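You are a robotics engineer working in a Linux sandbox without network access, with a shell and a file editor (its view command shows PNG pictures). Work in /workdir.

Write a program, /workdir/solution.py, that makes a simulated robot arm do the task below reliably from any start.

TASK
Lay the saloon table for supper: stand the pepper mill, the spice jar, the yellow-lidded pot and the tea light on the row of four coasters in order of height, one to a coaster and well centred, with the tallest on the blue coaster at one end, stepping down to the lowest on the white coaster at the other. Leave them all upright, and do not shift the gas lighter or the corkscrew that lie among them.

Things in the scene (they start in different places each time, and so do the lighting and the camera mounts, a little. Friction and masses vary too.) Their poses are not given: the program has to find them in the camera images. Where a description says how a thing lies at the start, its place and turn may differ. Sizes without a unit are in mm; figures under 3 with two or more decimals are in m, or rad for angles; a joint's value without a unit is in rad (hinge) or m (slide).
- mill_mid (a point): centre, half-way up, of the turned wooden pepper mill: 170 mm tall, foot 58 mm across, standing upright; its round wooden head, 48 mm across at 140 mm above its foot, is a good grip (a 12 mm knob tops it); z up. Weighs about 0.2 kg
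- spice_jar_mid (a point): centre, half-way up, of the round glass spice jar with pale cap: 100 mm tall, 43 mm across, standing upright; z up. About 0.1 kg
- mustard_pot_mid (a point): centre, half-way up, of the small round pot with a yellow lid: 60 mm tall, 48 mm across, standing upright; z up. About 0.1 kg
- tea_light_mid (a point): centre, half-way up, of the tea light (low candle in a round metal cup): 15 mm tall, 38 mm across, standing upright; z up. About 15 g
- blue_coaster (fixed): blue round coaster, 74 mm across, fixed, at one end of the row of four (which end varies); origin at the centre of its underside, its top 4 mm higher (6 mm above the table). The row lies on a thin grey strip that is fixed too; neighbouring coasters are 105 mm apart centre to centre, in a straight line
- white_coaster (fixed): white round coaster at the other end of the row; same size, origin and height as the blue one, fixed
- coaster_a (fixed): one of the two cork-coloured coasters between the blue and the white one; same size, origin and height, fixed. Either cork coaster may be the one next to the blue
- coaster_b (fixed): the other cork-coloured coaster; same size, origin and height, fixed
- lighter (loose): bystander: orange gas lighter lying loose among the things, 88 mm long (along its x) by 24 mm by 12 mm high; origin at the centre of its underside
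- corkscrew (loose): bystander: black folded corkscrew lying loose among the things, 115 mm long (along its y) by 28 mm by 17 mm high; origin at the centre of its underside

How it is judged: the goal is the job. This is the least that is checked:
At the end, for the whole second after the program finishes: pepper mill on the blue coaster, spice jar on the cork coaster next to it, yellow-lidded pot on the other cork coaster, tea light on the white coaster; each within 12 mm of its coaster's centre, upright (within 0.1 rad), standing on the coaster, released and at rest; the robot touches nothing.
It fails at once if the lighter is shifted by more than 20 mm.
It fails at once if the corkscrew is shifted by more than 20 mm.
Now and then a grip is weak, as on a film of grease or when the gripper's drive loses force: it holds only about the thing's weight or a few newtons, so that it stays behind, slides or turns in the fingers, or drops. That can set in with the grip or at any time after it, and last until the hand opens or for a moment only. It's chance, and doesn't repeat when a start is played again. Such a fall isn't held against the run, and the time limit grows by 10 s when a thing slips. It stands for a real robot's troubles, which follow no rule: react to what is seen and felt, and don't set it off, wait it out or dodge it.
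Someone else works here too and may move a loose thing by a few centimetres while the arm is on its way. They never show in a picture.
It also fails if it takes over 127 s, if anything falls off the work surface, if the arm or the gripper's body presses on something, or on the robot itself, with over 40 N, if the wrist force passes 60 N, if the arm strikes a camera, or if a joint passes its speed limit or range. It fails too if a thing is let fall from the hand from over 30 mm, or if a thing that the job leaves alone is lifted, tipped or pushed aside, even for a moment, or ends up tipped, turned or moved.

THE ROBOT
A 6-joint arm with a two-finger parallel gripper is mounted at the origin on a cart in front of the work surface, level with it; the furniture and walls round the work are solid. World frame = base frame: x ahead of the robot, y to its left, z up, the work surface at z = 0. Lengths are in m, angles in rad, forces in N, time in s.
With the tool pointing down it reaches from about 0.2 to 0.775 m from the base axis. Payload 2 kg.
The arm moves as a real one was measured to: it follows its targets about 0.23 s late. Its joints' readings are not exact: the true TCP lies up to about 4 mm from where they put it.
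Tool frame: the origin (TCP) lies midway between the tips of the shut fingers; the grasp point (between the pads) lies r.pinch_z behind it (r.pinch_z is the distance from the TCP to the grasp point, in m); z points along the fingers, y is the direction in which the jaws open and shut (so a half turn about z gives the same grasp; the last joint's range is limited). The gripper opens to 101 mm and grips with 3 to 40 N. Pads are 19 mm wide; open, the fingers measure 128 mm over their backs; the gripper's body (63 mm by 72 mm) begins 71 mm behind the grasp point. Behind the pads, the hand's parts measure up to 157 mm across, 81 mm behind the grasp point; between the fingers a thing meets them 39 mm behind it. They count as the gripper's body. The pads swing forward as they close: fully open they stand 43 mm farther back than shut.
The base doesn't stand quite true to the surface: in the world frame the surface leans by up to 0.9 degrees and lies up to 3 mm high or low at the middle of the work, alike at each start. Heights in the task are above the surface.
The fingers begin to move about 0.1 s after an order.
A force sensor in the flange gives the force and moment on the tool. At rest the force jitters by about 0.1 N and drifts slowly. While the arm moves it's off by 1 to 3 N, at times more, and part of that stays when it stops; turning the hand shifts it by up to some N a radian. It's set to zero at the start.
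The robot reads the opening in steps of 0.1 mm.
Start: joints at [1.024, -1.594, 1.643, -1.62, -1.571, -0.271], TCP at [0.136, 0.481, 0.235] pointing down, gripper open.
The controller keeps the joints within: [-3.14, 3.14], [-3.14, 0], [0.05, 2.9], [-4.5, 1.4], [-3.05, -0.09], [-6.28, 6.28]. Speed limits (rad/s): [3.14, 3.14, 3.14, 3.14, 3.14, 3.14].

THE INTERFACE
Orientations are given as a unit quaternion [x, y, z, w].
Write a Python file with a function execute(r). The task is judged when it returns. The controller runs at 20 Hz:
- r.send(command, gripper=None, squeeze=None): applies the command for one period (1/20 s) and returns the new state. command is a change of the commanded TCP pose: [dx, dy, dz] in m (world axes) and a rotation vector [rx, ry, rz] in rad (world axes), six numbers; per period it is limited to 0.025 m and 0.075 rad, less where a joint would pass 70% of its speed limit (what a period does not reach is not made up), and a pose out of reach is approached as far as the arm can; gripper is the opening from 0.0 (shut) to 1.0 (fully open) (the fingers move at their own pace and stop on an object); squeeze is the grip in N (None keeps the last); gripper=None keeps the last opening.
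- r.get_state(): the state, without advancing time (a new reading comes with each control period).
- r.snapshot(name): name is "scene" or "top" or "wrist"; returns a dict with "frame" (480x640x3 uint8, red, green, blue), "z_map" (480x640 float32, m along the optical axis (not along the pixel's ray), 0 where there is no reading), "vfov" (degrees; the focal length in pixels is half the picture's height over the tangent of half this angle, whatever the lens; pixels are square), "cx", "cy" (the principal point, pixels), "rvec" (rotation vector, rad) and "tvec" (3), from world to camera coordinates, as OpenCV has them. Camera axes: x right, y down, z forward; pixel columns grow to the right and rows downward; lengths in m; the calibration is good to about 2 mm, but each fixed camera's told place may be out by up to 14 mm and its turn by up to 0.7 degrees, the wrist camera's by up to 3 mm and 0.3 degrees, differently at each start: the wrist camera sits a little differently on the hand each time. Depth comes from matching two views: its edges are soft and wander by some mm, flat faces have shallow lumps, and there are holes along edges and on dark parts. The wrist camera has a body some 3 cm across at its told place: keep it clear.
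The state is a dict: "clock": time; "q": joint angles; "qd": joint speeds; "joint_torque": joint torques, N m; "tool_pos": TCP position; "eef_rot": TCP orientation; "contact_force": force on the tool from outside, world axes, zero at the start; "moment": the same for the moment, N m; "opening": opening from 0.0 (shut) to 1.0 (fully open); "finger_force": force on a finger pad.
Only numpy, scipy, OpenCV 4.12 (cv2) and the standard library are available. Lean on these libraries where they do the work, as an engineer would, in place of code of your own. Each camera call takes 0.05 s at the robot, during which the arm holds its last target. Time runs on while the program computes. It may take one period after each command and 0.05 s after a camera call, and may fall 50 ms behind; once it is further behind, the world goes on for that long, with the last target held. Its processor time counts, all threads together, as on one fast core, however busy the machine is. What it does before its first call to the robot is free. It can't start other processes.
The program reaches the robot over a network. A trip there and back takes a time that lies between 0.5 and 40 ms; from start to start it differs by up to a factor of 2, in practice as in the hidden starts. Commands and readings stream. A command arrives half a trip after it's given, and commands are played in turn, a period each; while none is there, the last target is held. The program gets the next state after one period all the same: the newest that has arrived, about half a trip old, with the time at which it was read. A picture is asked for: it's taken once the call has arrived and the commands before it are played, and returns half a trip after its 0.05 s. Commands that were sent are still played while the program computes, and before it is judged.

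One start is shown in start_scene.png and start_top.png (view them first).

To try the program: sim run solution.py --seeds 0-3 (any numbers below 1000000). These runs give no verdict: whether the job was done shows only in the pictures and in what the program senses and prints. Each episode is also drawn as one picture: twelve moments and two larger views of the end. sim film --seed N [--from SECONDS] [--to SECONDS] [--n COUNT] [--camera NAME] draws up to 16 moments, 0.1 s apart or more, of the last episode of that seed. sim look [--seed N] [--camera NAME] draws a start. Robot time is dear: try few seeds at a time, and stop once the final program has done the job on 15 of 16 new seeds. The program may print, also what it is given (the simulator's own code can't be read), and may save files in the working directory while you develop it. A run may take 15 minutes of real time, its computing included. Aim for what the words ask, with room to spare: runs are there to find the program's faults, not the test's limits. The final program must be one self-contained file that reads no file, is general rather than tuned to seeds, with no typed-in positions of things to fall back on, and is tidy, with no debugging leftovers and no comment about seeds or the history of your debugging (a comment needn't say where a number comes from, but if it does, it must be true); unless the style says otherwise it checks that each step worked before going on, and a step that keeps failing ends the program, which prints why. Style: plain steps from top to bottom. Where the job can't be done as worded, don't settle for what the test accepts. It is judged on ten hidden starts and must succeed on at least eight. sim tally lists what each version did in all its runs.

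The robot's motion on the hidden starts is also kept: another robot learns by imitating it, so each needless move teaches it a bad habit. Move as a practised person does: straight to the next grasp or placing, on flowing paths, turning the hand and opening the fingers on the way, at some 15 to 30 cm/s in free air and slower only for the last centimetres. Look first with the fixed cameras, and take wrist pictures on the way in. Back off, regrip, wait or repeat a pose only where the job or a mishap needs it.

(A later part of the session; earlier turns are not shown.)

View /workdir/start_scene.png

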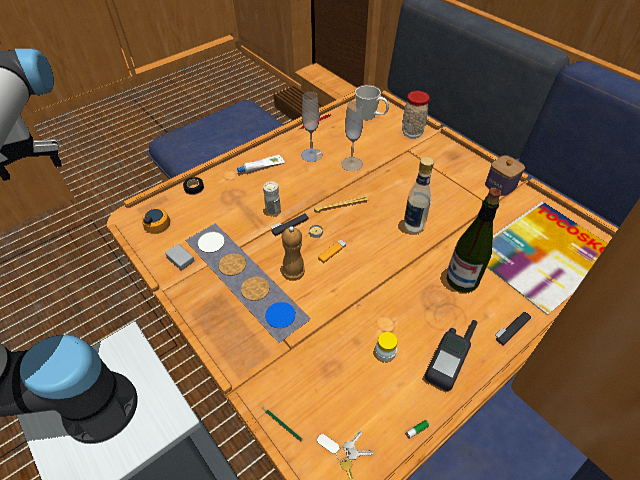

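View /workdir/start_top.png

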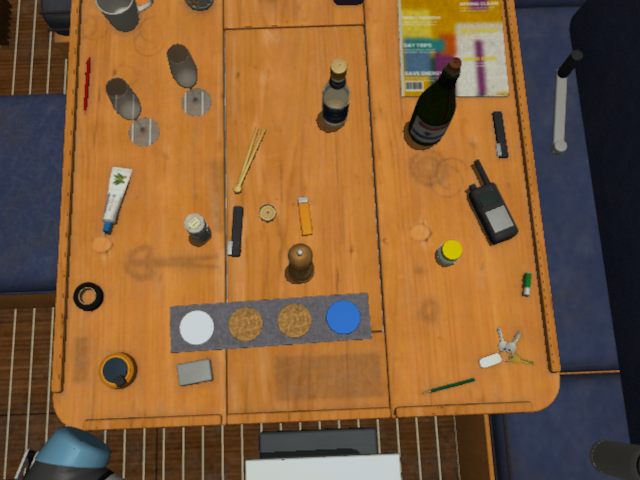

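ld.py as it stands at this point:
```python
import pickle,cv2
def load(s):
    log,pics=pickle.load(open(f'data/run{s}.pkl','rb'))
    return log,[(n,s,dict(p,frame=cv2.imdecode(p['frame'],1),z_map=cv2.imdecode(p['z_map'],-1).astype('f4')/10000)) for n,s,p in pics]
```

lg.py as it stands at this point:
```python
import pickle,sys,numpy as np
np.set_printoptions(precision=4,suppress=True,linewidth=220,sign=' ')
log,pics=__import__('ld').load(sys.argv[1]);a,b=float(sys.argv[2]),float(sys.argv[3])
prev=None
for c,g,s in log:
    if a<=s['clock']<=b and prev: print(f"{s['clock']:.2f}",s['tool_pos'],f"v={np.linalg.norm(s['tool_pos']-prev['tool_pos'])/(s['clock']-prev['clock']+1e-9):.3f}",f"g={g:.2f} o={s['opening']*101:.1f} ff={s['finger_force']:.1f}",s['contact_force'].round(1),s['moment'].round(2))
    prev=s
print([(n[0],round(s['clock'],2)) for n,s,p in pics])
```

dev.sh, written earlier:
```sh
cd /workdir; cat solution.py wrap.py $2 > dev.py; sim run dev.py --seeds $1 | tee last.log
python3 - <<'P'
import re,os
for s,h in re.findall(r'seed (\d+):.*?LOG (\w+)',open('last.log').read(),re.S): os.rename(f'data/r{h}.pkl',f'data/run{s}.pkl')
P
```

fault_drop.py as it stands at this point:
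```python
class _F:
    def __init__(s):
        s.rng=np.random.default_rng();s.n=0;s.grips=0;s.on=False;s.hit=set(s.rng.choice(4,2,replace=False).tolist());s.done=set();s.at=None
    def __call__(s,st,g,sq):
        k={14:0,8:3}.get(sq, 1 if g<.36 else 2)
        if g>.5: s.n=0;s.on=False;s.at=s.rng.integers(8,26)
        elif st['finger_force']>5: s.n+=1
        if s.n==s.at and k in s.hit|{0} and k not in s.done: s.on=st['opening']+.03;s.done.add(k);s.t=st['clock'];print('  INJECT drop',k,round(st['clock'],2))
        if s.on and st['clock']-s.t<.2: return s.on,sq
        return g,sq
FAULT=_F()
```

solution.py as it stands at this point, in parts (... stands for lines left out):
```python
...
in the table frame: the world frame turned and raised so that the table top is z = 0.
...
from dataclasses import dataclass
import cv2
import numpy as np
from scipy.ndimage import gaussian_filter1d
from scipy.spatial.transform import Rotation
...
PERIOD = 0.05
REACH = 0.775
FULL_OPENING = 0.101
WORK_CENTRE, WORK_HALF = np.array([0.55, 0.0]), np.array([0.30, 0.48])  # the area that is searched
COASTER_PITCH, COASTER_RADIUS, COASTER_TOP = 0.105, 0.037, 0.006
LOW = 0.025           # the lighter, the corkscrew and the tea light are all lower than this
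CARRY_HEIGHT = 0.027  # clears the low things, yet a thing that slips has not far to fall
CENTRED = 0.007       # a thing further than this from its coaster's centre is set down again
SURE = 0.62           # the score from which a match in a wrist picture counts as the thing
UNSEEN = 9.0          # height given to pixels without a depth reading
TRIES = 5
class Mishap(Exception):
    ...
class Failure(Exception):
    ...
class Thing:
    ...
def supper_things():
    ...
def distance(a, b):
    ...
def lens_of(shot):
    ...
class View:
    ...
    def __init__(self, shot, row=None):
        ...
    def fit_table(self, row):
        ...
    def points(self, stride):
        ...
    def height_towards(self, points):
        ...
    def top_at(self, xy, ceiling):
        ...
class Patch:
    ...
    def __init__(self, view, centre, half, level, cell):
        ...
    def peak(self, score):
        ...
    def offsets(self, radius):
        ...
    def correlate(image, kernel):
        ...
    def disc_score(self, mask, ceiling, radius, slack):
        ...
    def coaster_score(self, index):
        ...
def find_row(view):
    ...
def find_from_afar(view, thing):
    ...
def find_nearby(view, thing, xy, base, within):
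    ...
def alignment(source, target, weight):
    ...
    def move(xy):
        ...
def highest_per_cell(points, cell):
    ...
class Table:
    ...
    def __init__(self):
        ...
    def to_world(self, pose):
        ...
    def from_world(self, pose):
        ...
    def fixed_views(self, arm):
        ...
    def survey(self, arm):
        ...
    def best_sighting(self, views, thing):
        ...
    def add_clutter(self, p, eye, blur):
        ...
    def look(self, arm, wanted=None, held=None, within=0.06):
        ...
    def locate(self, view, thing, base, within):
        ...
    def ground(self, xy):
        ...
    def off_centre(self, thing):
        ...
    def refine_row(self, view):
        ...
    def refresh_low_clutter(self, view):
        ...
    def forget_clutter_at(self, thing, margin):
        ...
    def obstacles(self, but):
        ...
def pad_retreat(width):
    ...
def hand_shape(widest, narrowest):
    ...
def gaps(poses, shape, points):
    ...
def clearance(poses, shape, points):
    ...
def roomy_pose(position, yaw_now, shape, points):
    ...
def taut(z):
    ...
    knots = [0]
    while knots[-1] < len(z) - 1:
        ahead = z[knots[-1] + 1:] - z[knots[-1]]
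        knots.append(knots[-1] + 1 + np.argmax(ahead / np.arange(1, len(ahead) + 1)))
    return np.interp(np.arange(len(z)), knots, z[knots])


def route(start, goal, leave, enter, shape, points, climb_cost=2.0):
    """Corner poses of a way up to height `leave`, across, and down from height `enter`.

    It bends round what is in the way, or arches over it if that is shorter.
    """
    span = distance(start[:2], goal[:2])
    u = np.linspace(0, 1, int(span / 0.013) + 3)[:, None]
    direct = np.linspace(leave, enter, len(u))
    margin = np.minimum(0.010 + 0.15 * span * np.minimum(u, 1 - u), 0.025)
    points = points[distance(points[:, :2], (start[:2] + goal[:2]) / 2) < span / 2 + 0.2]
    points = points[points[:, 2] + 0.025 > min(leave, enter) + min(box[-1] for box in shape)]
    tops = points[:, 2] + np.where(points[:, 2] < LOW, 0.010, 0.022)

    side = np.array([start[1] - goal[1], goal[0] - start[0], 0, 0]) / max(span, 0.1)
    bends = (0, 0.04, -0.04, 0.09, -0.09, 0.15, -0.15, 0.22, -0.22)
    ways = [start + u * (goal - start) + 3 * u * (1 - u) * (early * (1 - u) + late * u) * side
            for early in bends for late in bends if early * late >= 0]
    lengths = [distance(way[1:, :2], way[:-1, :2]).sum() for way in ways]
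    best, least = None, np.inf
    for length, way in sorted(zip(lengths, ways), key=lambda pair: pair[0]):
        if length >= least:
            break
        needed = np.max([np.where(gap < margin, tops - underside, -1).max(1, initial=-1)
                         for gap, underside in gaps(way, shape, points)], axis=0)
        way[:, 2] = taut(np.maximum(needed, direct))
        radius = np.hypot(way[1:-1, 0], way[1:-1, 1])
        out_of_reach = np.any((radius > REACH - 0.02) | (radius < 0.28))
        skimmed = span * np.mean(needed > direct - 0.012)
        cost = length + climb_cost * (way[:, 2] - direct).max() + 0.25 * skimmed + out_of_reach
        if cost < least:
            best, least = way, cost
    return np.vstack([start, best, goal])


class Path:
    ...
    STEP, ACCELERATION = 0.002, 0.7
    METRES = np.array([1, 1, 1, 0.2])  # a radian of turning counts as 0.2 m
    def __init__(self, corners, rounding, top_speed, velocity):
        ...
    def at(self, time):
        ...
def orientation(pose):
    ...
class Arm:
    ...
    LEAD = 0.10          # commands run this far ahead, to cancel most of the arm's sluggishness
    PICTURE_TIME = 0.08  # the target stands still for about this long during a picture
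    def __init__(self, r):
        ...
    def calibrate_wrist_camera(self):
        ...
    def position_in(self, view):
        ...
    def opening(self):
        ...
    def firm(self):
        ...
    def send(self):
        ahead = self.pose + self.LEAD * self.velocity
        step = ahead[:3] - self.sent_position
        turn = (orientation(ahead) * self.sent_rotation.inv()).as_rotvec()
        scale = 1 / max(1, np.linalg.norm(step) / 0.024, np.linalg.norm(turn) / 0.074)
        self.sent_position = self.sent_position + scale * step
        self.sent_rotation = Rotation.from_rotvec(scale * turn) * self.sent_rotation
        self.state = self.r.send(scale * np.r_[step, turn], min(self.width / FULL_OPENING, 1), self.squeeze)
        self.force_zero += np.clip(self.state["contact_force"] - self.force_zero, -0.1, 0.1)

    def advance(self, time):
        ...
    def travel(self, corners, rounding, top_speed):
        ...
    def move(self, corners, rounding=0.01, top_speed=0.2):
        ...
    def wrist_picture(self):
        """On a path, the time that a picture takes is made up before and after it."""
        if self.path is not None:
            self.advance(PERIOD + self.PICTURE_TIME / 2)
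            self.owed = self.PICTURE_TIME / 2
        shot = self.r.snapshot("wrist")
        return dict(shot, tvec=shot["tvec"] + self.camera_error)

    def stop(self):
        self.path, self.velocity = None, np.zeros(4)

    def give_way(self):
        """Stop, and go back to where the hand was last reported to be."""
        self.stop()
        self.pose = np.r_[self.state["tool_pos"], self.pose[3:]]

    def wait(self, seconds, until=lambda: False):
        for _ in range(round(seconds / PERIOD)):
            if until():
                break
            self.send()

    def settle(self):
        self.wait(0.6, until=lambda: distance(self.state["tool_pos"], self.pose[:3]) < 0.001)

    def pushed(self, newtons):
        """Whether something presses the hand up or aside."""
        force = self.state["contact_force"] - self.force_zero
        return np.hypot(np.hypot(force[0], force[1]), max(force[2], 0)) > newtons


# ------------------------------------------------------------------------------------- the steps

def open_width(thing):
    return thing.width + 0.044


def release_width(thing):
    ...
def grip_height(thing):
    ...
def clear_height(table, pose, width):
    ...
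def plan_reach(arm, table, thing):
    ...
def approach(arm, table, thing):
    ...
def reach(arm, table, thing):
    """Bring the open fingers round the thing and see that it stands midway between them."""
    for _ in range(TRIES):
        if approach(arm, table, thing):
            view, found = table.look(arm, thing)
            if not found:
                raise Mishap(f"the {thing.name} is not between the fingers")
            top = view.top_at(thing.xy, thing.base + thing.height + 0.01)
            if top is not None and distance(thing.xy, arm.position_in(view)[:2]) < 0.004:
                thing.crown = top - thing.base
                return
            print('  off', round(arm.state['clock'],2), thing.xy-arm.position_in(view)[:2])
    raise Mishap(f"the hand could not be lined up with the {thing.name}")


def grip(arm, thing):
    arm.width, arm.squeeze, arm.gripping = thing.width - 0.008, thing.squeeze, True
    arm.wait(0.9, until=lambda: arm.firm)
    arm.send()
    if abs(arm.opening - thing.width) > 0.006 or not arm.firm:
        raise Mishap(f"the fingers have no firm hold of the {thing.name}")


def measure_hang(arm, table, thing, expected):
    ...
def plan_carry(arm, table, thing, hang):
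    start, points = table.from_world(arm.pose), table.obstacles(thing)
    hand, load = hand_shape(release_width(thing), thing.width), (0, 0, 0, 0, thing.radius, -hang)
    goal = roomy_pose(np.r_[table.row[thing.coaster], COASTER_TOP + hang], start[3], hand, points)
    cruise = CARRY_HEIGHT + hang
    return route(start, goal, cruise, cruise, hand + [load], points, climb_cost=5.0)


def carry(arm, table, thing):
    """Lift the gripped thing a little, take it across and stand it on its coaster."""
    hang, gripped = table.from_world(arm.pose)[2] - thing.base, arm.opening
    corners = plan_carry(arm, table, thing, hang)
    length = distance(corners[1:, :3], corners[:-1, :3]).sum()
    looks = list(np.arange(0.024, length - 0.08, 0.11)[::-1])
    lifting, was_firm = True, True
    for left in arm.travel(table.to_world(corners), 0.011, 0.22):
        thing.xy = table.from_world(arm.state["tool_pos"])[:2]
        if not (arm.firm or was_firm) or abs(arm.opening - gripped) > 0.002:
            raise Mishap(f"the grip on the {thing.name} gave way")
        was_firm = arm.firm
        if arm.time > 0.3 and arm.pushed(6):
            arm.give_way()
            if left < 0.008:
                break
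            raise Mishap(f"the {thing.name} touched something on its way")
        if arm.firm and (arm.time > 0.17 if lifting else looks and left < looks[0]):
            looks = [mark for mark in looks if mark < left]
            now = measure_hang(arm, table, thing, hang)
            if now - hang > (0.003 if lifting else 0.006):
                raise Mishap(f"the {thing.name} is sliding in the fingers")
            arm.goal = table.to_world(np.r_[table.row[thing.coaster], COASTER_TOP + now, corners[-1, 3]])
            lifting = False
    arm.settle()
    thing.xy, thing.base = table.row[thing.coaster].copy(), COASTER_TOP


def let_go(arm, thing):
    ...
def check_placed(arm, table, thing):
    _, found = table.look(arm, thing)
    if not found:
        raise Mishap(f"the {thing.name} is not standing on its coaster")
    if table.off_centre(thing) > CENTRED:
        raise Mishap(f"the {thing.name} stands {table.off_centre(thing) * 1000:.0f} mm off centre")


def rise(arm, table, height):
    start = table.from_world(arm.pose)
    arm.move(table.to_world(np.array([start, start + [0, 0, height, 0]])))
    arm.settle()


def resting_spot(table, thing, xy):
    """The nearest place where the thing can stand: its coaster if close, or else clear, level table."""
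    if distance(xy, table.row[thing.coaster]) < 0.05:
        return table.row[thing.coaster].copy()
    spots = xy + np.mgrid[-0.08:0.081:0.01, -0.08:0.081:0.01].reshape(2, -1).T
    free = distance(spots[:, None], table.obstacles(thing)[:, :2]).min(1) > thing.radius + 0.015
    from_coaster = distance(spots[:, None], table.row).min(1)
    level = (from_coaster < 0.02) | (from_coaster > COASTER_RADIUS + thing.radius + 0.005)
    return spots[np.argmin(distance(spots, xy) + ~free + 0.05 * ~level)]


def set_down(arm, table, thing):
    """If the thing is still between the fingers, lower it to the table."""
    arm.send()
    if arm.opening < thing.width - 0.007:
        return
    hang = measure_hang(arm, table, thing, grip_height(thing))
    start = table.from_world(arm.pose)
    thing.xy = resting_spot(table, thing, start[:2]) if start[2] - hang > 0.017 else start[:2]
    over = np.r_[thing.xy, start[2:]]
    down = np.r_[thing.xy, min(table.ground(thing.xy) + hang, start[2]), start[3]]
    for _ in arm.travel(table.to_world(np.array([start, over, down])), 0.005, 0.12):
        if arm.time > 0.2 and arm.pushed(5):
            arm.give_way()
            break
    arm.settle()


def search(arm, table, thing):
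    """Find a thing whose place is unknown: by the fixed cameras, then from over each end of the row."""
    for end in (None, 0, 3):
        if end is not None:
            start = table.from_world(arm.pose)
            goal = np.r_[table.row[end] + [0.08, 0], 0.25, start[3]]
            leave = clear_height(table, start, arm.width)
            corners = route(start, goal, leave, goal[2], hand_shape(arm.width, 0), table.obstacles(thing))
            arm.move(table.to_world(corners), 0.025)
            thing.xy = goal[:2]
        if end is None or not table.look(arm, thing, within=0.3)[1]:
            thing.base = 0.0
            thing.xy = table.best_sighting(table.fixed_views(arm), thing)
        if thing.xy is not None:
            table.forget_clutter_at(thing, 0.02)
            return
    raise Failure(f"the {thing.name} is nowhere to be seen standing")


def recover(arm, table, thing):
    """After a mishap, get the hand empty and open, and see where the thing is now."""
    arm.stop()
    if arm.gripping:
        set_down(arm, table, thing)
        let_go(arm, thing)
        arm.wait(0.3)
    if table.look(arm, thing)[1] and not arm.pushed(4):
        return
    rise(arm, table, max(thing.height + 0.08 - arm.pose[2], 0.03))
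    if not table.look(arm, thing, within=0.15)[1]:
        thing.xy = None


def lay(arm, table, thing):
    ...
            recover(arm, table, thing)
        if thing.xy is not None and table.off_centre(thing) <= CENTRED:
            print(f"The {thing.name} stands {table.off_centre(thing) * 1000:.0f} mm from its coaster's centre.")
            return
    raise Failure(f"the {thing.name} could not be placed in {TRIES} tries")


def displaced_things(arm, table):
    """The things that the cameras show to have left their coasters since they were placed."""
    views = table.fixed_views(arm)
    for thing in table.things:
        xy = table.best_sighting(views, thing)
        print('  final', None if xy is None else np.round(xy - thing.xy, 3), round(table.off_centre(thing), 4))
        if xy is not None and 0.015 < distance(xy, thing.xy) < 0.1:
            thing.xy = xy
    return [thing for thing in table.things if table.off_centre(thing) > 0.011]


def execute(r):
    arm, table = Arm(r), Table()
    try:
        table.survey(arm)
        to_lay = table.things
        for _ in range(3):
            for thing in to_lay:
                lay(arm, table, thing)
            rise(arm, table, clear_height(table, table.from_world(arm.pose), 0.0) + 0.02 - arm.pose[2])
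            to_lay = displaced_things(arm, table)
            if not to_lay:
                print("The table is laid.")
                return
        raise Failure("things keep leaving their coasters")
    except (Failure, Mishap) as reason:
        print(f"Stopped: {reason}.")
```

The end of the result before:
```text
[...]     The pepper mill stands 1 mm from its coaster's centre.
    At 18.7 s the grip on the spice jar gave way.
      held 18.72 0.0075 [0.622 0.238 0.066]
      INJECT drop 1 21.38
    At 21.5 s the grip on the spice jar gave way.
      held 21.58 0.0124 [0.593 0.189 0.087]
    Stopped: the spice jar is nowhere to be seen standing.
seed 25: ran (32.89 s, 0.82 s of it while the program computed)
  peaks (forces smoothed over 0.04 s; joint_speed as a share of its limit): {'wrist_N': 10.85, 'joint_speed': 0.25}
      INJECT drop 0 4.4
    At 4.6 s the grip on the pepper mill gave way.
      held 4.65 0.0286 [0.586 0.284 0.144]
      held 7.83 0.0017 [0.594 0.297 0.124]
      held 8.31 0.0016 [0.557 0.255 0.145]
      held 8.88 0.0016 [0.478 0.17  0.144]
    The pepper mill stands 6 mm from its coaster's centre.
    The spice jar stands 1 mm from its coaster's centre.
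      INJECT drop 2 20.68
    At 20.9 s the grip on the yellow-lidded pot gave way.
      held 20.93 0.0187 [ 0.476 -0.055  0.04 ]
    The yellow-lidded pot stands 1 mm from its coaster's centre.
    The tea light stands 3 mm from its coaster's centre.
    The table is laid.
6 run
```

```bash
cd /workdir; python3 - <<'E'
import ld,numpy as np,os
for s in(22,23,24,20):
    log,p=ld.load(s);F=np.array([x[2]['contact_force'] for x in log]);i=np.linalg.norm(F,axis=1).argmax();t=log[i][2]['clock'];print('SEED',s,t,flush=True)
    os.system(f'python3 lg.py {s} {t-.5} {t+.3} | cut -c1-110')
E
sim film --seed 21 --from 4.3 --to 7.3 --n 16 --camera wrist;sim film --seed 24 --from 21.2 --to 24.2 --n 16 --camera wrist
```

```text
SEED 22 27.0667
26.60 [ 0.5974  0.0007 -0.0008] v=0.039 g=0.29 o=37.5 ff=0.8 [ 0.4 -0.6 -0.6] [ 0.01  0.    0.01]
26.65 [ 0.5974  0.0005  0.0026] v=0.067 g=0.29 o=37.5 ff=0.5 [ 0.9 -0.6 -0.6] [-0.   -0.01  0.01]
26.77 [ 0.5979 -0.0003  0.0101] v=0.065 g=0.29 o=35.7 ff=0.0 [ 0.5 -0.4  0.5] [-0.03 -0.02  0.03]
26.82 [ 0.5978 -0.0002  0.0105] v=0.009 g=0.29 o=29.7 ff=0.0 [ 0.  -0.5  0.5] [-0.02 -0.    0.  ]
26.87 [ 0.5977 -0.0002  0.0102] v=0.008 g=0.29 o=29.0 ff=2.4 [-0.4 -0.5  4.2] [-0.07  0.12  0.01]
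26.92 [ 0.598  -0.0002  0.0097] v=0.010 g=0.29 o=29.1 ff=10.6 [-5.3  0.3 21.2] [ 0.24  1.84  0.04]
26.97 [ 0.5985 -0.0003  0.0094] v=0.012 g=0.29 o=29.2 ff=16.5 [-7.5  0.9 32.9] [ 0.41  2.57  0.06]
27.02 [ 0.5991 -0.0004  0.0092] v=0.013 g=0.60 o=29.2 ff=21.4 [-8.   1.  42.8] [ 0.51  2.98  0.05]
27.07 [ 0.5996 -0.0005  0.0091] v=0.011 g=0.60 o=29.2 ff=22.5 [-7.6  0.6 44.5] [ 0.5   2.79  0.05]
27.12 [ 0.5999 -0.0004  0.0092] v=0.006 g=0.60 o=31.8 ff=7.2 [ 4.4 -0.3 16. ] [ 0.14 -1.28 -0.01]
27.17 [ 0.5989 -0.0003  0.0084] v=0.028 g=0.60 o=38.4 ff=0.0 [-0.3  0.3  0.1] [-0.01  0.13  0.01]
27.22 [ 0.5982 -0.0002  0.008 ] v=0.015 g=0.60 o=44.9 ff=0.0 [ 0.  -0.8  0. ] [-0.    0.04  0.01]
27.27 [ 0.5983 -0.0002  0.0083] v=0.006 g=0.60 o=51.2 ff=0.0 [-0.2 -0.3  0.6] [-0.02  0.02  0.02]
27.32 [ 0.5983 -0.0002  0.0086] v=0.007 g=0.60 o=57.7 ff=0.0 [ 0.4 -0.7  0.2] [-0.02  0.02  0.02]
27.37 [ 0.5984 -0.0002  0.0089] v=0.006 g=0.60 o=60.8 ff=0.0 [ 0.1 -0.8  0.1] [-0.02 -0.    0.02]
[('w', 0.06), ('t', 0.12), ('s', 0.27), ('w', 1.75), ('w', 2.21), ('w', 2.62), ('w', 2.89), ('w', 3.46), ('w',
SEED 23 7.7333
7.23 [ 0.4695 -0.1648  0.1441] v=0.026 g=0.40 o=41.0 ff=13.4 [  4.2   0.6  35.4] [-0.36 -2.05  0.06]
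7.28 [ 0.4691 -0.1645  0.1444] v=0.012 g=0.40 o=40.6 ff=13.6 [  4.3   0.3  35.3] [-0.35 -2.02  0.06]
7.33 [ 0.4689 -0.1643  0.1444] v=0.006 g=0.40 o=40.6 ff=13.9 [  4.3   0.1  35.9] [-0.36 -2.04  0.06]
7.38 [ 0.4688 -0.1643  0.1444] v=0.002 g=0.40 o=40.6 ff=14.0 [  4.4   0.7  36.1] [-0.38 -2.08  0.06]
7.43 [ 0.4688 -0.1643  0.1444] v=0.001 g=0.40 o=40.6 ff=14.1 [  4.7   0.5  36.6] [-0.37 -2.1   0.07]
7.48 [ 0.4688 -0.1643  0.1444] v=0.000 g=0.40 o=40.6 ff=14.2 [  4.6   0.3  36.9] [-0.38 -2.09  0.06]
7.53 [ 0.4688 -0.1643  0.1444] v=0.000 g=0.40 o=40.6 ff=14.2 [  4.7   0.5  37. ] [-0.38 -2.1   0.07]
7.58 [ 0.4688 -0.1643  0.1444] v=0.000 g=0.40 o=40.6 ff=14.2 [  4.2   0.3  36.9] [-0.36 -2.09  0.07]
7.63 [ 0.4688 -0.1643  0.1443] v=0.000 g=0.40 o=40.6 ff=14.3 [  4.6   0.5  36.8] [-0.38 -2.11  0.07]
7.68 [ 0.4688 -0.1643  0.1443] v=0.000 g=0.40 o=40.6 ff=14.3 [  4.6   0.3  36.9] [-0.38 -2.11  0.07]
7.73 [ 0.4688 -0.1643  0.1443] v=0.000 g=0.40 o=40.6 ff=14.3 [  4.4   0.4  37.3] [-0.37 -2.11  0.07]
7.78 [ 0.4688 -0.1643  0.1443] v=0.000 g=0.40 o=40.6 ff=14.3 [  4.6   0.5  37.1] [-0.38 -2.12  0.07]
7.83 [ 0.4688 -0.1643  0.1443] v=0.000 g=0.71 o=40.6 ff=14.3 [  4.5   0.4  37.2] [-0.39 -2.11  0.08]
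7.88 [ 0.4688 -0.1643  0.1443] v=0.000 g=0.71 o=40.6 ff=14.3 [  4.7   0.2  37.2] [-0.37 -2.11  0.07]
7.93 [ 0.4686 -0.1642  0.1442] v=0.006 g=0.71 o=42.8 ff=10.0 [  2.9   0.1  26. ] [-0.31 -1.57  0.04]
7.98 [ 0.4677 -0.1637  0.1431] v=0.030 g=0.71 o=49.0 ff=5.1 [  1.4   0.1  12.3] [-0.18 -0.82  0.03]
8.03 [ 0.4667 -0.1631  0.1419] v=0.034 g=0.71 o=55.2 ff=0.1 [ 0.4  0.2 -0.3] [ 0.03  0.04  0.  ]
[('w', 0.07), ('t', 0.13), ('s', 0.28), ('w', 3.36), ('w', 3.88), ('w', 4.27), ('w', 4.59), ('w', 5.12), ('w',
SEED 24 6.3667
5.90 [ 0.5429 -0.1299  0.1437] v=0.210 g=0.40 o=47.8 ff=14.5 [ 0.2  2.2 -1.3] [ 0.01 -0.05 -0.  ]
5.95 [ 0.533  -0.1344  0.1438] v=0.218 g=0.50 o=47.8 ff=14.5 [-0.9  0.9 -0.5] [ 0.01 -0.05  0.01]
6.00 [ 0.5225 -0.1391  0.1439] v=0.230 g=0.50 o=47.8 ff=14.5 [ 0.5  0.4 -2.6] [ 0.05 -0.02  0.01]
6.05 [ 0.512  -0.1439  0.1441] v=0.232 g=0.50 o=50.2 ff=0.0 [ 0.6  1.3 -0.1] [-0.01  0.02 -0.01]
6.10 [ 0.5016 -0.1487  0.1444] v=0.228 g=0.50 o=50.8 ff=0.0 [ 0.7 -0.1  0.1] [-0.03  0.04 -0.01]
6.22 [ 0.4862 -0.1553  0.1446] v=0.144 g=0.40 o=50.8 ff=0.7 [-1.1 -1.2  1.2] [-0.12 -0.11  0.  ]
6.27 [ 0.4846 -0.156   0.1446] v=0.035 g=0.40 o=50.8 ff=0.8 [ 0.5 -0.2  2.4] [-0.08 -0.19 -0.  ]
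6.32 [ 0.4842 -0.1563  0.1446] v=0.010 g=0.40 o=48.0 ff=6.8 [ 4.1 -0.7 17.1] [-0.3  -1.85 -0.01]
6.37 [ 0.4854 -0.1571  0.1456] v=0.034 g=0.40 o=42.3 ff=13.1 [ 7.5 -2.2 33.5] [-0.55 -3.46 -0.05]
6.42 [ 0.4858 -0.1574  0.1461] v=0.013 g=0.40 o=41.0 ff=14.5 [ 6.8 -1.4 29.8] [-0.52 -3.1  -0.06]
6.47 [ 0.4858 -0.1573  0.146 ] v=0.001 g=0.40 o=41.0 ff=14.8 [ 6.8 -1.4 31.3] [-0.51 -3.17 -0.03]
6.52 [ 0.4858 -0.1573  0.146 ] v=0.001 g=0.40 o=41.0 ff=14.9 [ 6.8 -1.5 31.5] [-0.51 -3.2  -0.04]
6.57 [ 0.4858 -0.1573  0.146 ] v=0.001 g=0.40 o=41.0 ff=15.0 [ 7.1 -1.6 31.6] [-0.5  -3.2  -0.04]
6.62 [ 0.4859 -0.1573  0.1459] v=0.000 g=0.40 o=41.0 ff=15.1 [ 7.3 -1.5 32.2] [-0.51 -3.22 -0.05]
6.67 [ 0.4859 -0.1573  0.1459] v=0.000 g=0.40 o=41.0 ff=15.1 [ 6.8 -0.9 32.2] [-0.51 -3.22 -0.05]
[('w', 0.06), ('t', 0.12), ('s', 0.27), ('w', 2.65), ('w', 3.17), ('w', 3.53), ('w', 3.85), ('w', 4.37), ('w',
SEED 20 21.2167
20.75 [ 0.5401  0.0816  0.0387] v=0.203 g=0.50 o=49.7 ff=0.0 [-0.4  0.1 -1.5] [-0.07  0.04  0.01]
20.80 [ 0.5339  0.0752  0.0387] v=0.178 g=0.50 o=50.2 ff=0.0 [ 1.   0.4 -0.9] [-0.07  0.06 -0.  ]
20.92 [ 0.5252  0.0665  0.0384] v=0.105 g=0.39 o=50.2 ff=0.2 [-1.1 -0.9  0.1] [-0.13  0.01  0.01]
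20.97 [ 0.5243  0.0656  0.0383] v=0.027 g=0.39 o=50.2 ff=0.2 [ 0.6 -0.2  0.2] [-0.06 -0.09  0.02]
21.02 [ 0.524   0.0652  0.0382] v=0.011 g=0.39 o=47.2 ff=0.3 [ 1.1 -0.5  0.6] [-0.07 -0.22  0.  ]
21.07 [ 0.5237  0.0651  0.0377] v=0.012 g=0.39 o=42.0 ff=9.6 [-0.5  0.5 14.2] [ 0.34  0.39  0.03]
21.12 [ 0.5239  0.0651  0.0377] v=0.003 g=0.39 o=42.0 ff=9.5 [-2.7  1.2 15. ] [ 0.46  1.16  0.05]
21.17 [ 0.5239  0.0651  0.0376] v=0.001 g=0.70 o=42.0 ff=9.7 [-3.8  1.6 17.3] [ 0.53  1.43  0.04]
21.22 [ 0.5239  0.0651  0.0376] v=0.001 g=0.70 o=42.0 ff=9.7 [-3.8  1.1 17.3] [ 0.53  1.52  0.06]
21.27 [ 0.5238  0.0651  0.0374] v=0.005 g=0.70 o=45.0 ff=0.0 [ 0.3  0.5 -0.3] [-0.02  0.01  0.01]
21.32 [ 0.5235  0.0651  0.0371] v=0.007 g=0.70 o=51.2 ff=0.0 [-0.1  0.5  0.2] [ 0.    0.02  0.  ]
21.37 [ 0.5236  0.0651  0.0372] v=0.002 g=0.70 o=57.5 ff=0.0 [-0.1  0.1 -0. ] [-0.01  0.   -0.01]
21.42 [ 0.5237  0.0651  0.0373] v=0.003 g=0.70 o=64.0 ff=0.0 [-0.   0.4  0.3] [-0.    0.    0.01]
21.47 [ 0.5238  0.0651  0.0374] v=0.003 g=0.70 o=70.0 ff=0.0 [ 0.1  0.6 -0.3] [-0. -0. -0.]
21.52 [ 0.5238  0.0651  0.0375] v=0.002 g=0.70 o=71.0 ff=0.0 [-0.2  0.5 -0.4] [ 0.   -0.01  0.01]
[('w', 0.06), ('t', 0.12), ('s', 0.28), ('w', 3.07), ('w', 3.58), ('w', 4.0), ('w', 4.27), ('w', 4.84), ('w', 
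picture: /workdir/pics/part_0_21.png
picture: /workdir/pics/part_1_24.png
```

View /workdir/pics/part_0_21.png

View /workdir/pics/part_1_24.png

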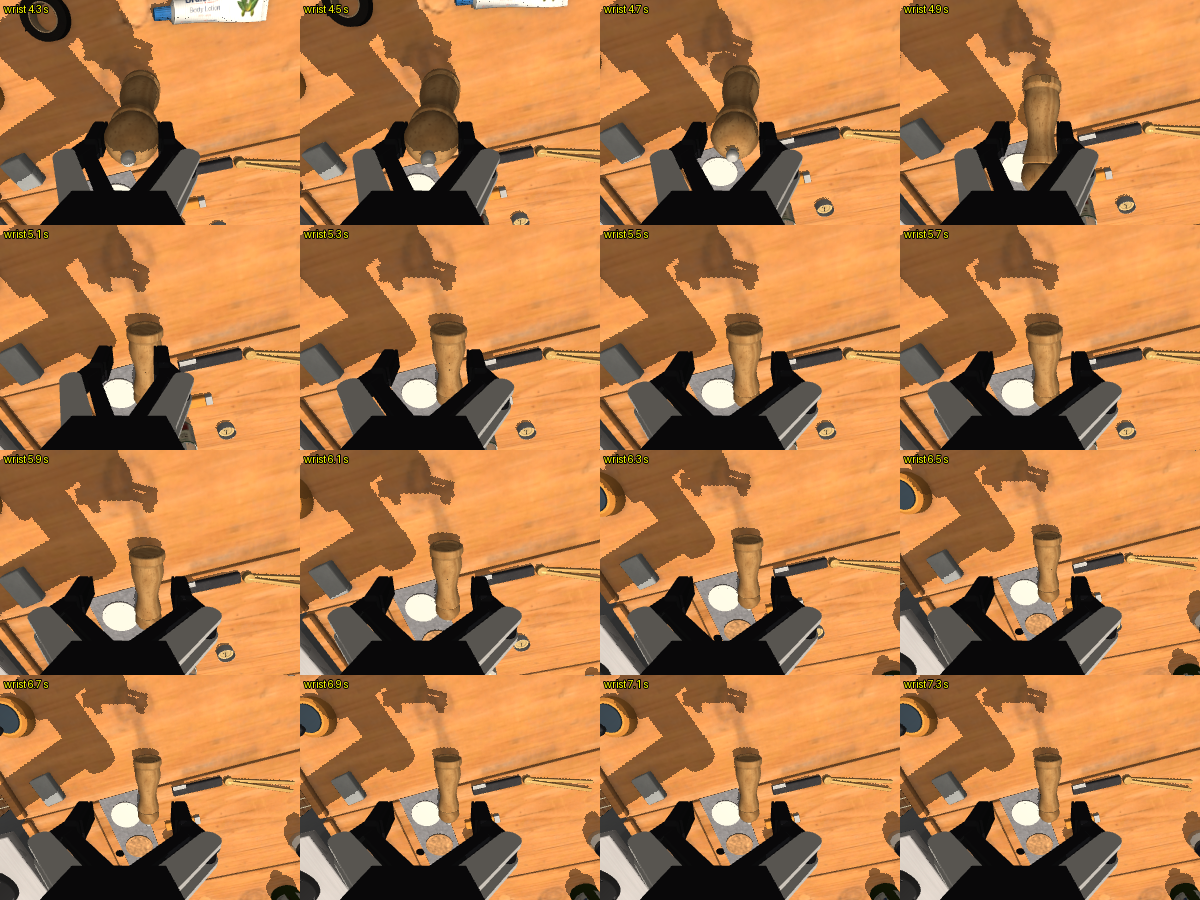

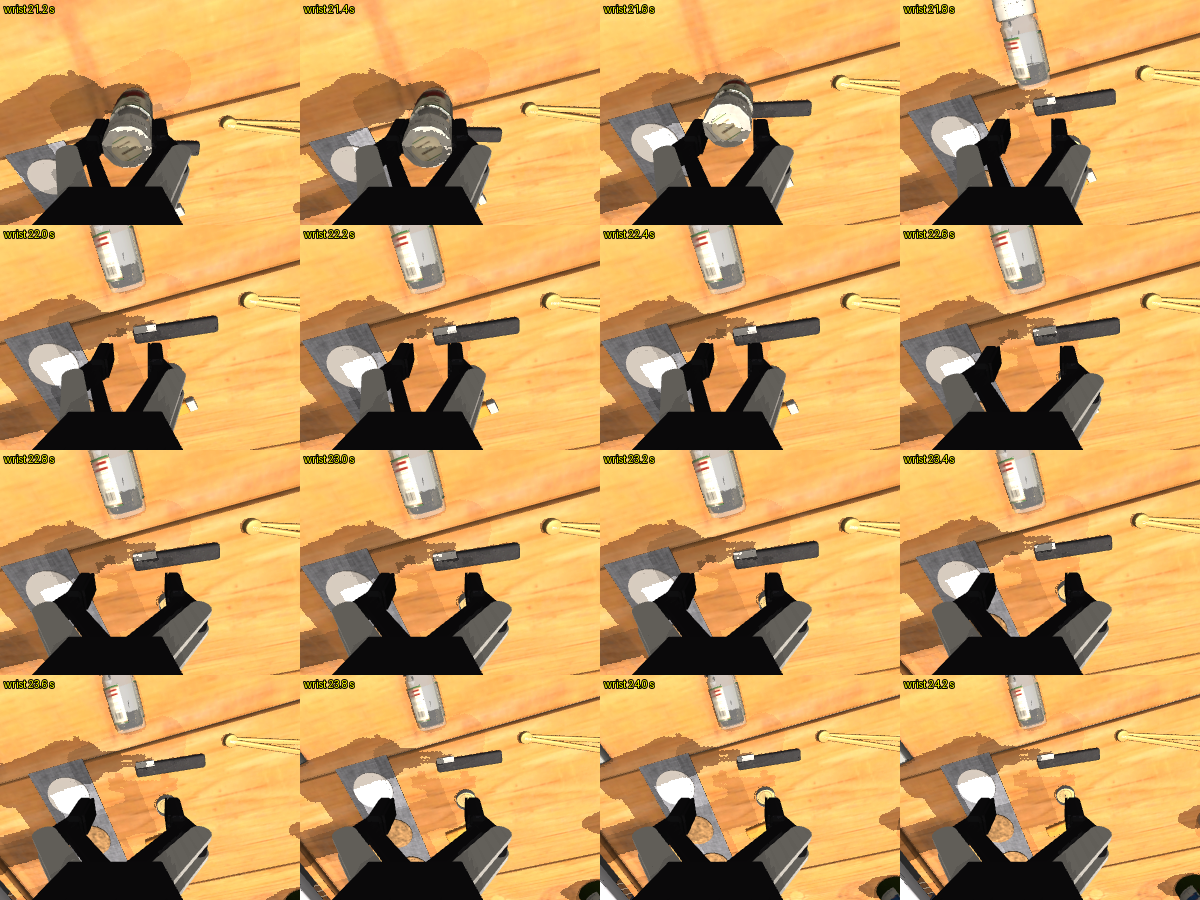

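```bash
cd /workdir; python3 - <<'E'
t=open('solution.py').read()
def rep(a,b):
    global t
    assert t.count(a)==1,a
    t=t.replace(a,b)
def between(a,b,new):
    global t
    i=t.index(a);j=t.index(b,i);t=t[:i]+new+t[j:]
rep("""    arm.width, arm.squeeze, arm.gripping = thing.width - 0.008, thing.squeeze, True
""","""    \"\"\"The fingers are sent only a little inside the thing, lest they wedge over it if it slips.\"\"\"
    arm.width, arm.squeeze, arm.gripping = thing.width - 0.0045, thing.squeeze, True
""")
rep("if abs(arm.opening - thing.width) > 0.006 or not arm.firm:","if arm.opening > thing.width + 0.006 or not arm.firm:")
between("def set_down","def search",'''def set_down(arm, table, thing):
    """If the thing still hangs in the fingers, lower it to the table."""
    def lost():
        return arm.opening < thing.width - 0.003 or arm.state["finger_force"] < 0.1 or arm.pushed(5)

    if lost():
        return
    hang = measure_hang(arm, table, thing, grip_height(thing))
    start = table.from_world(arm.pose)
    height = start[2] - hang
    if height < table.ground(start[:2]) + 0.005:
        return
    thing.xy = resting_spot(table, thing, start[:2]) if height > 0.017 else start[:2]
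    over, down = np.r_[thing.xy, start[2:]], np.r_[thing.xy, table.ground(thing.xy) + hang + 0.001, start[3]]
    for _ in arm.travel(table.to_world(np.array([start, over, down])), 0.005, 0.12):
        if lost():
            arm.width = release_width(thing)
            arm.give_way()
            return


''')
between("    def stop(self)","    def wait(self",'''    def stop(self):
        self.path, self.velocity = None, np.zeros(4)
        self.send()

    def give_way(self):
        """Stop, and go back to where the hand was last reported to be."""
        self.pose = np.r_[self.state["tool_pos"], self.pose[3:]]
        self.stop()

''')
between("    def settle(self)","    def pushed",'''    def settle(self):
        """Let the arm catch up, and make good any part of a command that the controller cut off."""
        def arrived():
            return distance(self.state["tool_pos"], self.pose[:3]) < 0.001 or self.pushed(4)

        self.wait(0.6, until=arrived)
        if not arrived():
            self.sent_position = self.state["tool_pos"].copy()
            self.wait(0.6, until=arrived)

''')
rep("np.linalg.norm(step) / 0.024","np.linalg.norm(step) / 0.021")
rep("""            print('  off', round(arm.state['clock'],2), thing.xy-arm.position_in(view)[:2])
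""","""            print('  off', round(arm.state['clock'],2), thing.xy-arm.position_in(view)[:2])
            arm.settle()
""")
rep("shape, points, climb_cost=2.0):","shape, points, loaded=False):")
rep("""    It bends round what is in the way, or arches over it if that is shorter.
""","""    It bends round what is in the way, or arches over it if that is shorter. With a load, which
    might drop, it is more willing to go round than to go high or to pass over anything.
""")
rep("""    best, least = None, np.inf
""","""    climb_cost, skim_cost = (5.0, 0.5) if loaded else (2.0, 0.0)
    best, least = None, np.inf
""")
rep("+ 0.25 * skimmed","+ skim_cost * skimmed")
rep("climb_cost=5.0)","loaded=True)")
rep("0.011, 0.22)","0.011, 0.20)")
between("def rise(arm","def resting_spot",'''def rise_to(arm, table, height):
    start = table.from_world(arm.pose)
    arm.move(table.to_world(np.array([start, np.r_[start[:2], height, start[3]]])))
    arm.settle()


''')
rep("rise(arm, table, max(thing.height + 0.08 - arm.pose[2], 0.03))","rise_to(arm, table, max(thing.height + 0.08, table.from_world(arm.pose)[2] + 0.03))")
rep("rise(arm, table, clear_height(table, table.from_world(arm.pose), 0.0) + 0.02 - arm.pose[2])","rise_to(arm, table, to_lay[-1].height + 0.065)")
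rep("displaced_things(arm, table)\n","displaced_things(arm, table, but=to_lay[-1])\n")
between("def displaced_things","def execute",'''def displaced_things(arm, table, but):
    """The things that the cameras show to have left their coasters since they were placed."""
    views = table.fixed_views(arm)
    for thing in table.things:
        xy = None if thing is but else table.best_sighting(views, thing)
        print('  final', None if xy is None else np.round(xy - thing.xy, 3), round(table.off_centre(thing), 4))
        if xy is not None and 0.015 < distance(xy, thing.xy) < 0.1:
            thing.xy = xy
    return [thing for thing in table.things if table.off_centre(thing) > 0.011]


''')
rep("is nowhere to be seen standing","is nowhere to be seen standing; it may have fallen over")
open('solution.py','w').write(t)
E
sed -i "s/{14:0,8:3}.get(sq, 1 if g<.36 else 2)/{14:0,8:3}.get(sq, 1 if g<.395 else 2)/; s/s.hit|{0}/s.hit/" fault_drop.py
bash dev.sh 26-29 fault_drop.py | grep -v "drawn\|LOG\|printed\|final"; echo ------; bash dev.sh 30-35 | grep -v "drawn\|LOG\|printed\|final"
```

```text
seed 26: ran (40.99 s, 0.96 s of it while the program computed)
  peaks (forces smoothed over 0.04 s; joint_speed as a share of its limit): {'wrist_N': 6.66, 'joint_speed': 0.21}
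      held 5.27 0.0075 [ 0.657 -0.075  0.124]
    At 5.3 s the pepper mill is sliding in the fingers.
      held 5.4 0.0191 [ 0.655 -0.072  0.136]
      INJECT drop 0 8.13
    At 8.3 s the grip on the pepper mill gave way.
    At 11.3 s the grip on the pepper mill gave way.
      held 11.35 0.0121 [ 0.587 -0.027  0.129]
    The pepper mill stands 1 mm from its coaster's centre.
    The spice jar stands 1 mm from its coaster's centre.
      INJECT drop 2 26.57
    At 26.8 s the grip on the yellow-lidded pot gave way.
    The yellow-lidded pot stands 2 mm from its coaster's centre.
    The tea light stands 2 mm from its coaster's centre.
    The table is laid.
seed 27: ran (29.83 s, 0.72 s of it while the program computed)
  peaks (forces smoothed over 0.04 s; joint_speed as a share of its limit): {'wrist_N': 5.92, 'joint_speed': 0.25}; upsets: ['mill was moved 32 mm at 3.2 s']
      INJECT drop 0 6.3
    At 6.5 s the grip on the pepper mill gave way.
    The pepper mill stands 6 mm from its coaster's centre.
    The spice jar stands 1 mm from its coaster's centre.
    The yellow-lidded pot stands 1 mm from its coaster's centre.
      INJECT drop 3 22.15
    At 22.3 s the grip on the tea light gave way.
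    The tea light stands 1 mm from its coaster's centre.
    The table is laid.
seed 28: ran (20.32 s, 1.13 s of it while the program computed)
  peaks (forces smoothed over 0.04 s; joint_speed as a share of its limit): {'wrist_N': 3.2, 'joint_speed': 0.19}
    The pepper mill stands 1 mm from its coaster's centre.
      INJECT drop 1 11.68
    At 11.8 s the grip on the spice jar gave way.
    Stopped: the spice jar is nowhere to be seen standing; it may have fallen over.
seed 29: ran (36.24 s, 0.83 s of it while the program computed)
  peaks (forces smoothed over 0.04 s; joint_speed as a share of its limit): {'wrist_N': 3.92, 'joint_speed': 0.21}
    The pepper mill stands 0 mm from its coaster's centre.
    The spice jar stands 1 mm from its coaster's centre.
      INJECT drop 2 18.5
    At 18.6 s the grip on the yellow-lidded pot gave way.
    The yellow-lidded pot stands 2 mm from its coaster's centre.
      INJECT drop 3 27.46
    At 27.7 s the grip on the tea light gave way.
    The tea light stands 2 mm from its coaster's centre.
    The table is laid.
4 run
------
seed 30: ran (29.44 s, 0.84 s of it while the program computed)
  peaks (forces smoothed over 0.04 s; joint_speed as a share of its limit): {'wrist_N': 3.65, 'joint_speed': 0.22}
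    The pepper mill stands 1 mm from its coaster's centre.
    The spice jar stands 2 mm from its coaster's centre.
    The yellow-lidded pot stands 1 mm from its coaster's centre.
    The tea light stands 3 mm from its coaster's centre.
    The table is laid.
seed 31: ran (34.53 s, 1.13 s of it while the program computed)
  peaks (forces smoothed over 0.04 s; joint_speed as a share of its limit): {'wrist_N': 3.67, 'joint_speed': 0.2}; upsets: ['mill was moved 18 mm at 2.5 s']
    The pepper mill stands 1 mm from its coaster's centre.
    The spice jar stands 1 mm from its coaster's centre.
    The yellow-lidded pot stands 3 mm from its coaster's centre.
    The tea light stands 1 mm from its coaster's centre.
    The pepper mill stands 2 mm from its coaster's centre.
    The table is laid.
seed 32: ran (29.45 s, 0.74 s of it while the program computed)
  peaks (forces smoothed over 0.04 s; joint_speed as a share of its limit): {'wrist_N': 12.82, 'joint_speed': 0.26}
      held 5.47 0.0051 [0.583 0.18  0.143]
    At 6.3 s the pepper mill stands 7 mm off centre.
    The pepper mill stands 0 mm from its coaster's centre.
    The spice jar stands 2 mm from its coaster's centre.
      held 19.16 0.0036 [ 0.539 -0.289  0.041]
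      held 19.68 0.0036 [ 0.536 -0.183  0.043]
      held 20.31 0.0036 [ 0.534 -0.062  0.043]
    The yellow-lidded pot stands 2 mm from its coaster's centre.
    The tea light stands 2 mm from its coaster's centre.
    The table is laid.
seed 33: ran (28.37 s, 0.75 s of it while the program computed)
  peaks (forces smoothed over 0.04 s; joint_speed as a share of its limit): {'wrist_N': 3.22, 'joint_speed': 0.24}; upsets: ['mill was moved 18 mm at 3.5 s']
    The pepper mill stands 2 mm from its coaster's centre.
    The spice jar stands 1 mm from its coaster's centre.
    The yellow-lidded pot stands 1 mm from its coaster's centre.
    The tea light stands 3 mm from its coaster's centre.
    The table is laid.
seed 34: ran (27.88 s, 0.73 s of it while the program computed)
  peaks (forces smoothed over 0.04 s; joint_speed as a share of its limit): {'wrist_N': 3.46, 'joint_speed': 0.23}
    The pepper mill stands 2 mm from its coaster's centre.
    The spice jar stands 1 mm from its coaster's centre.
    The yellow-lidded pot stands 2 mm from its coaster's centre.
    The tea light stands 1 mm from its coaster's centre.
    The table is laid.
seed 35: ran (26.44 s, 0.73 s of it while the program computed)
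  peaks (forces smoothed over 0.04 s; joint_speed as a share of its limit): {'wrist_N': 4.75, 'joint_speed': 0.24}; upsets: ['mill was moved 22 mm at 2.4 s']
    The pepper mill stands 1 mm from its coaster's centre.
      held 11.88 0.0025 [0.549 0.025 0.148]
      held 12.49 0.0024 [ 0.459 -0.012  0.095]
    The spice jar stands 2 mm from its coaster's centre.
    The yellow-lidded pot stands 4 mm from its coaster's centre.
    The tea light stands 1 mm from its coaster's centre.
    The table is laid.
6 run
```

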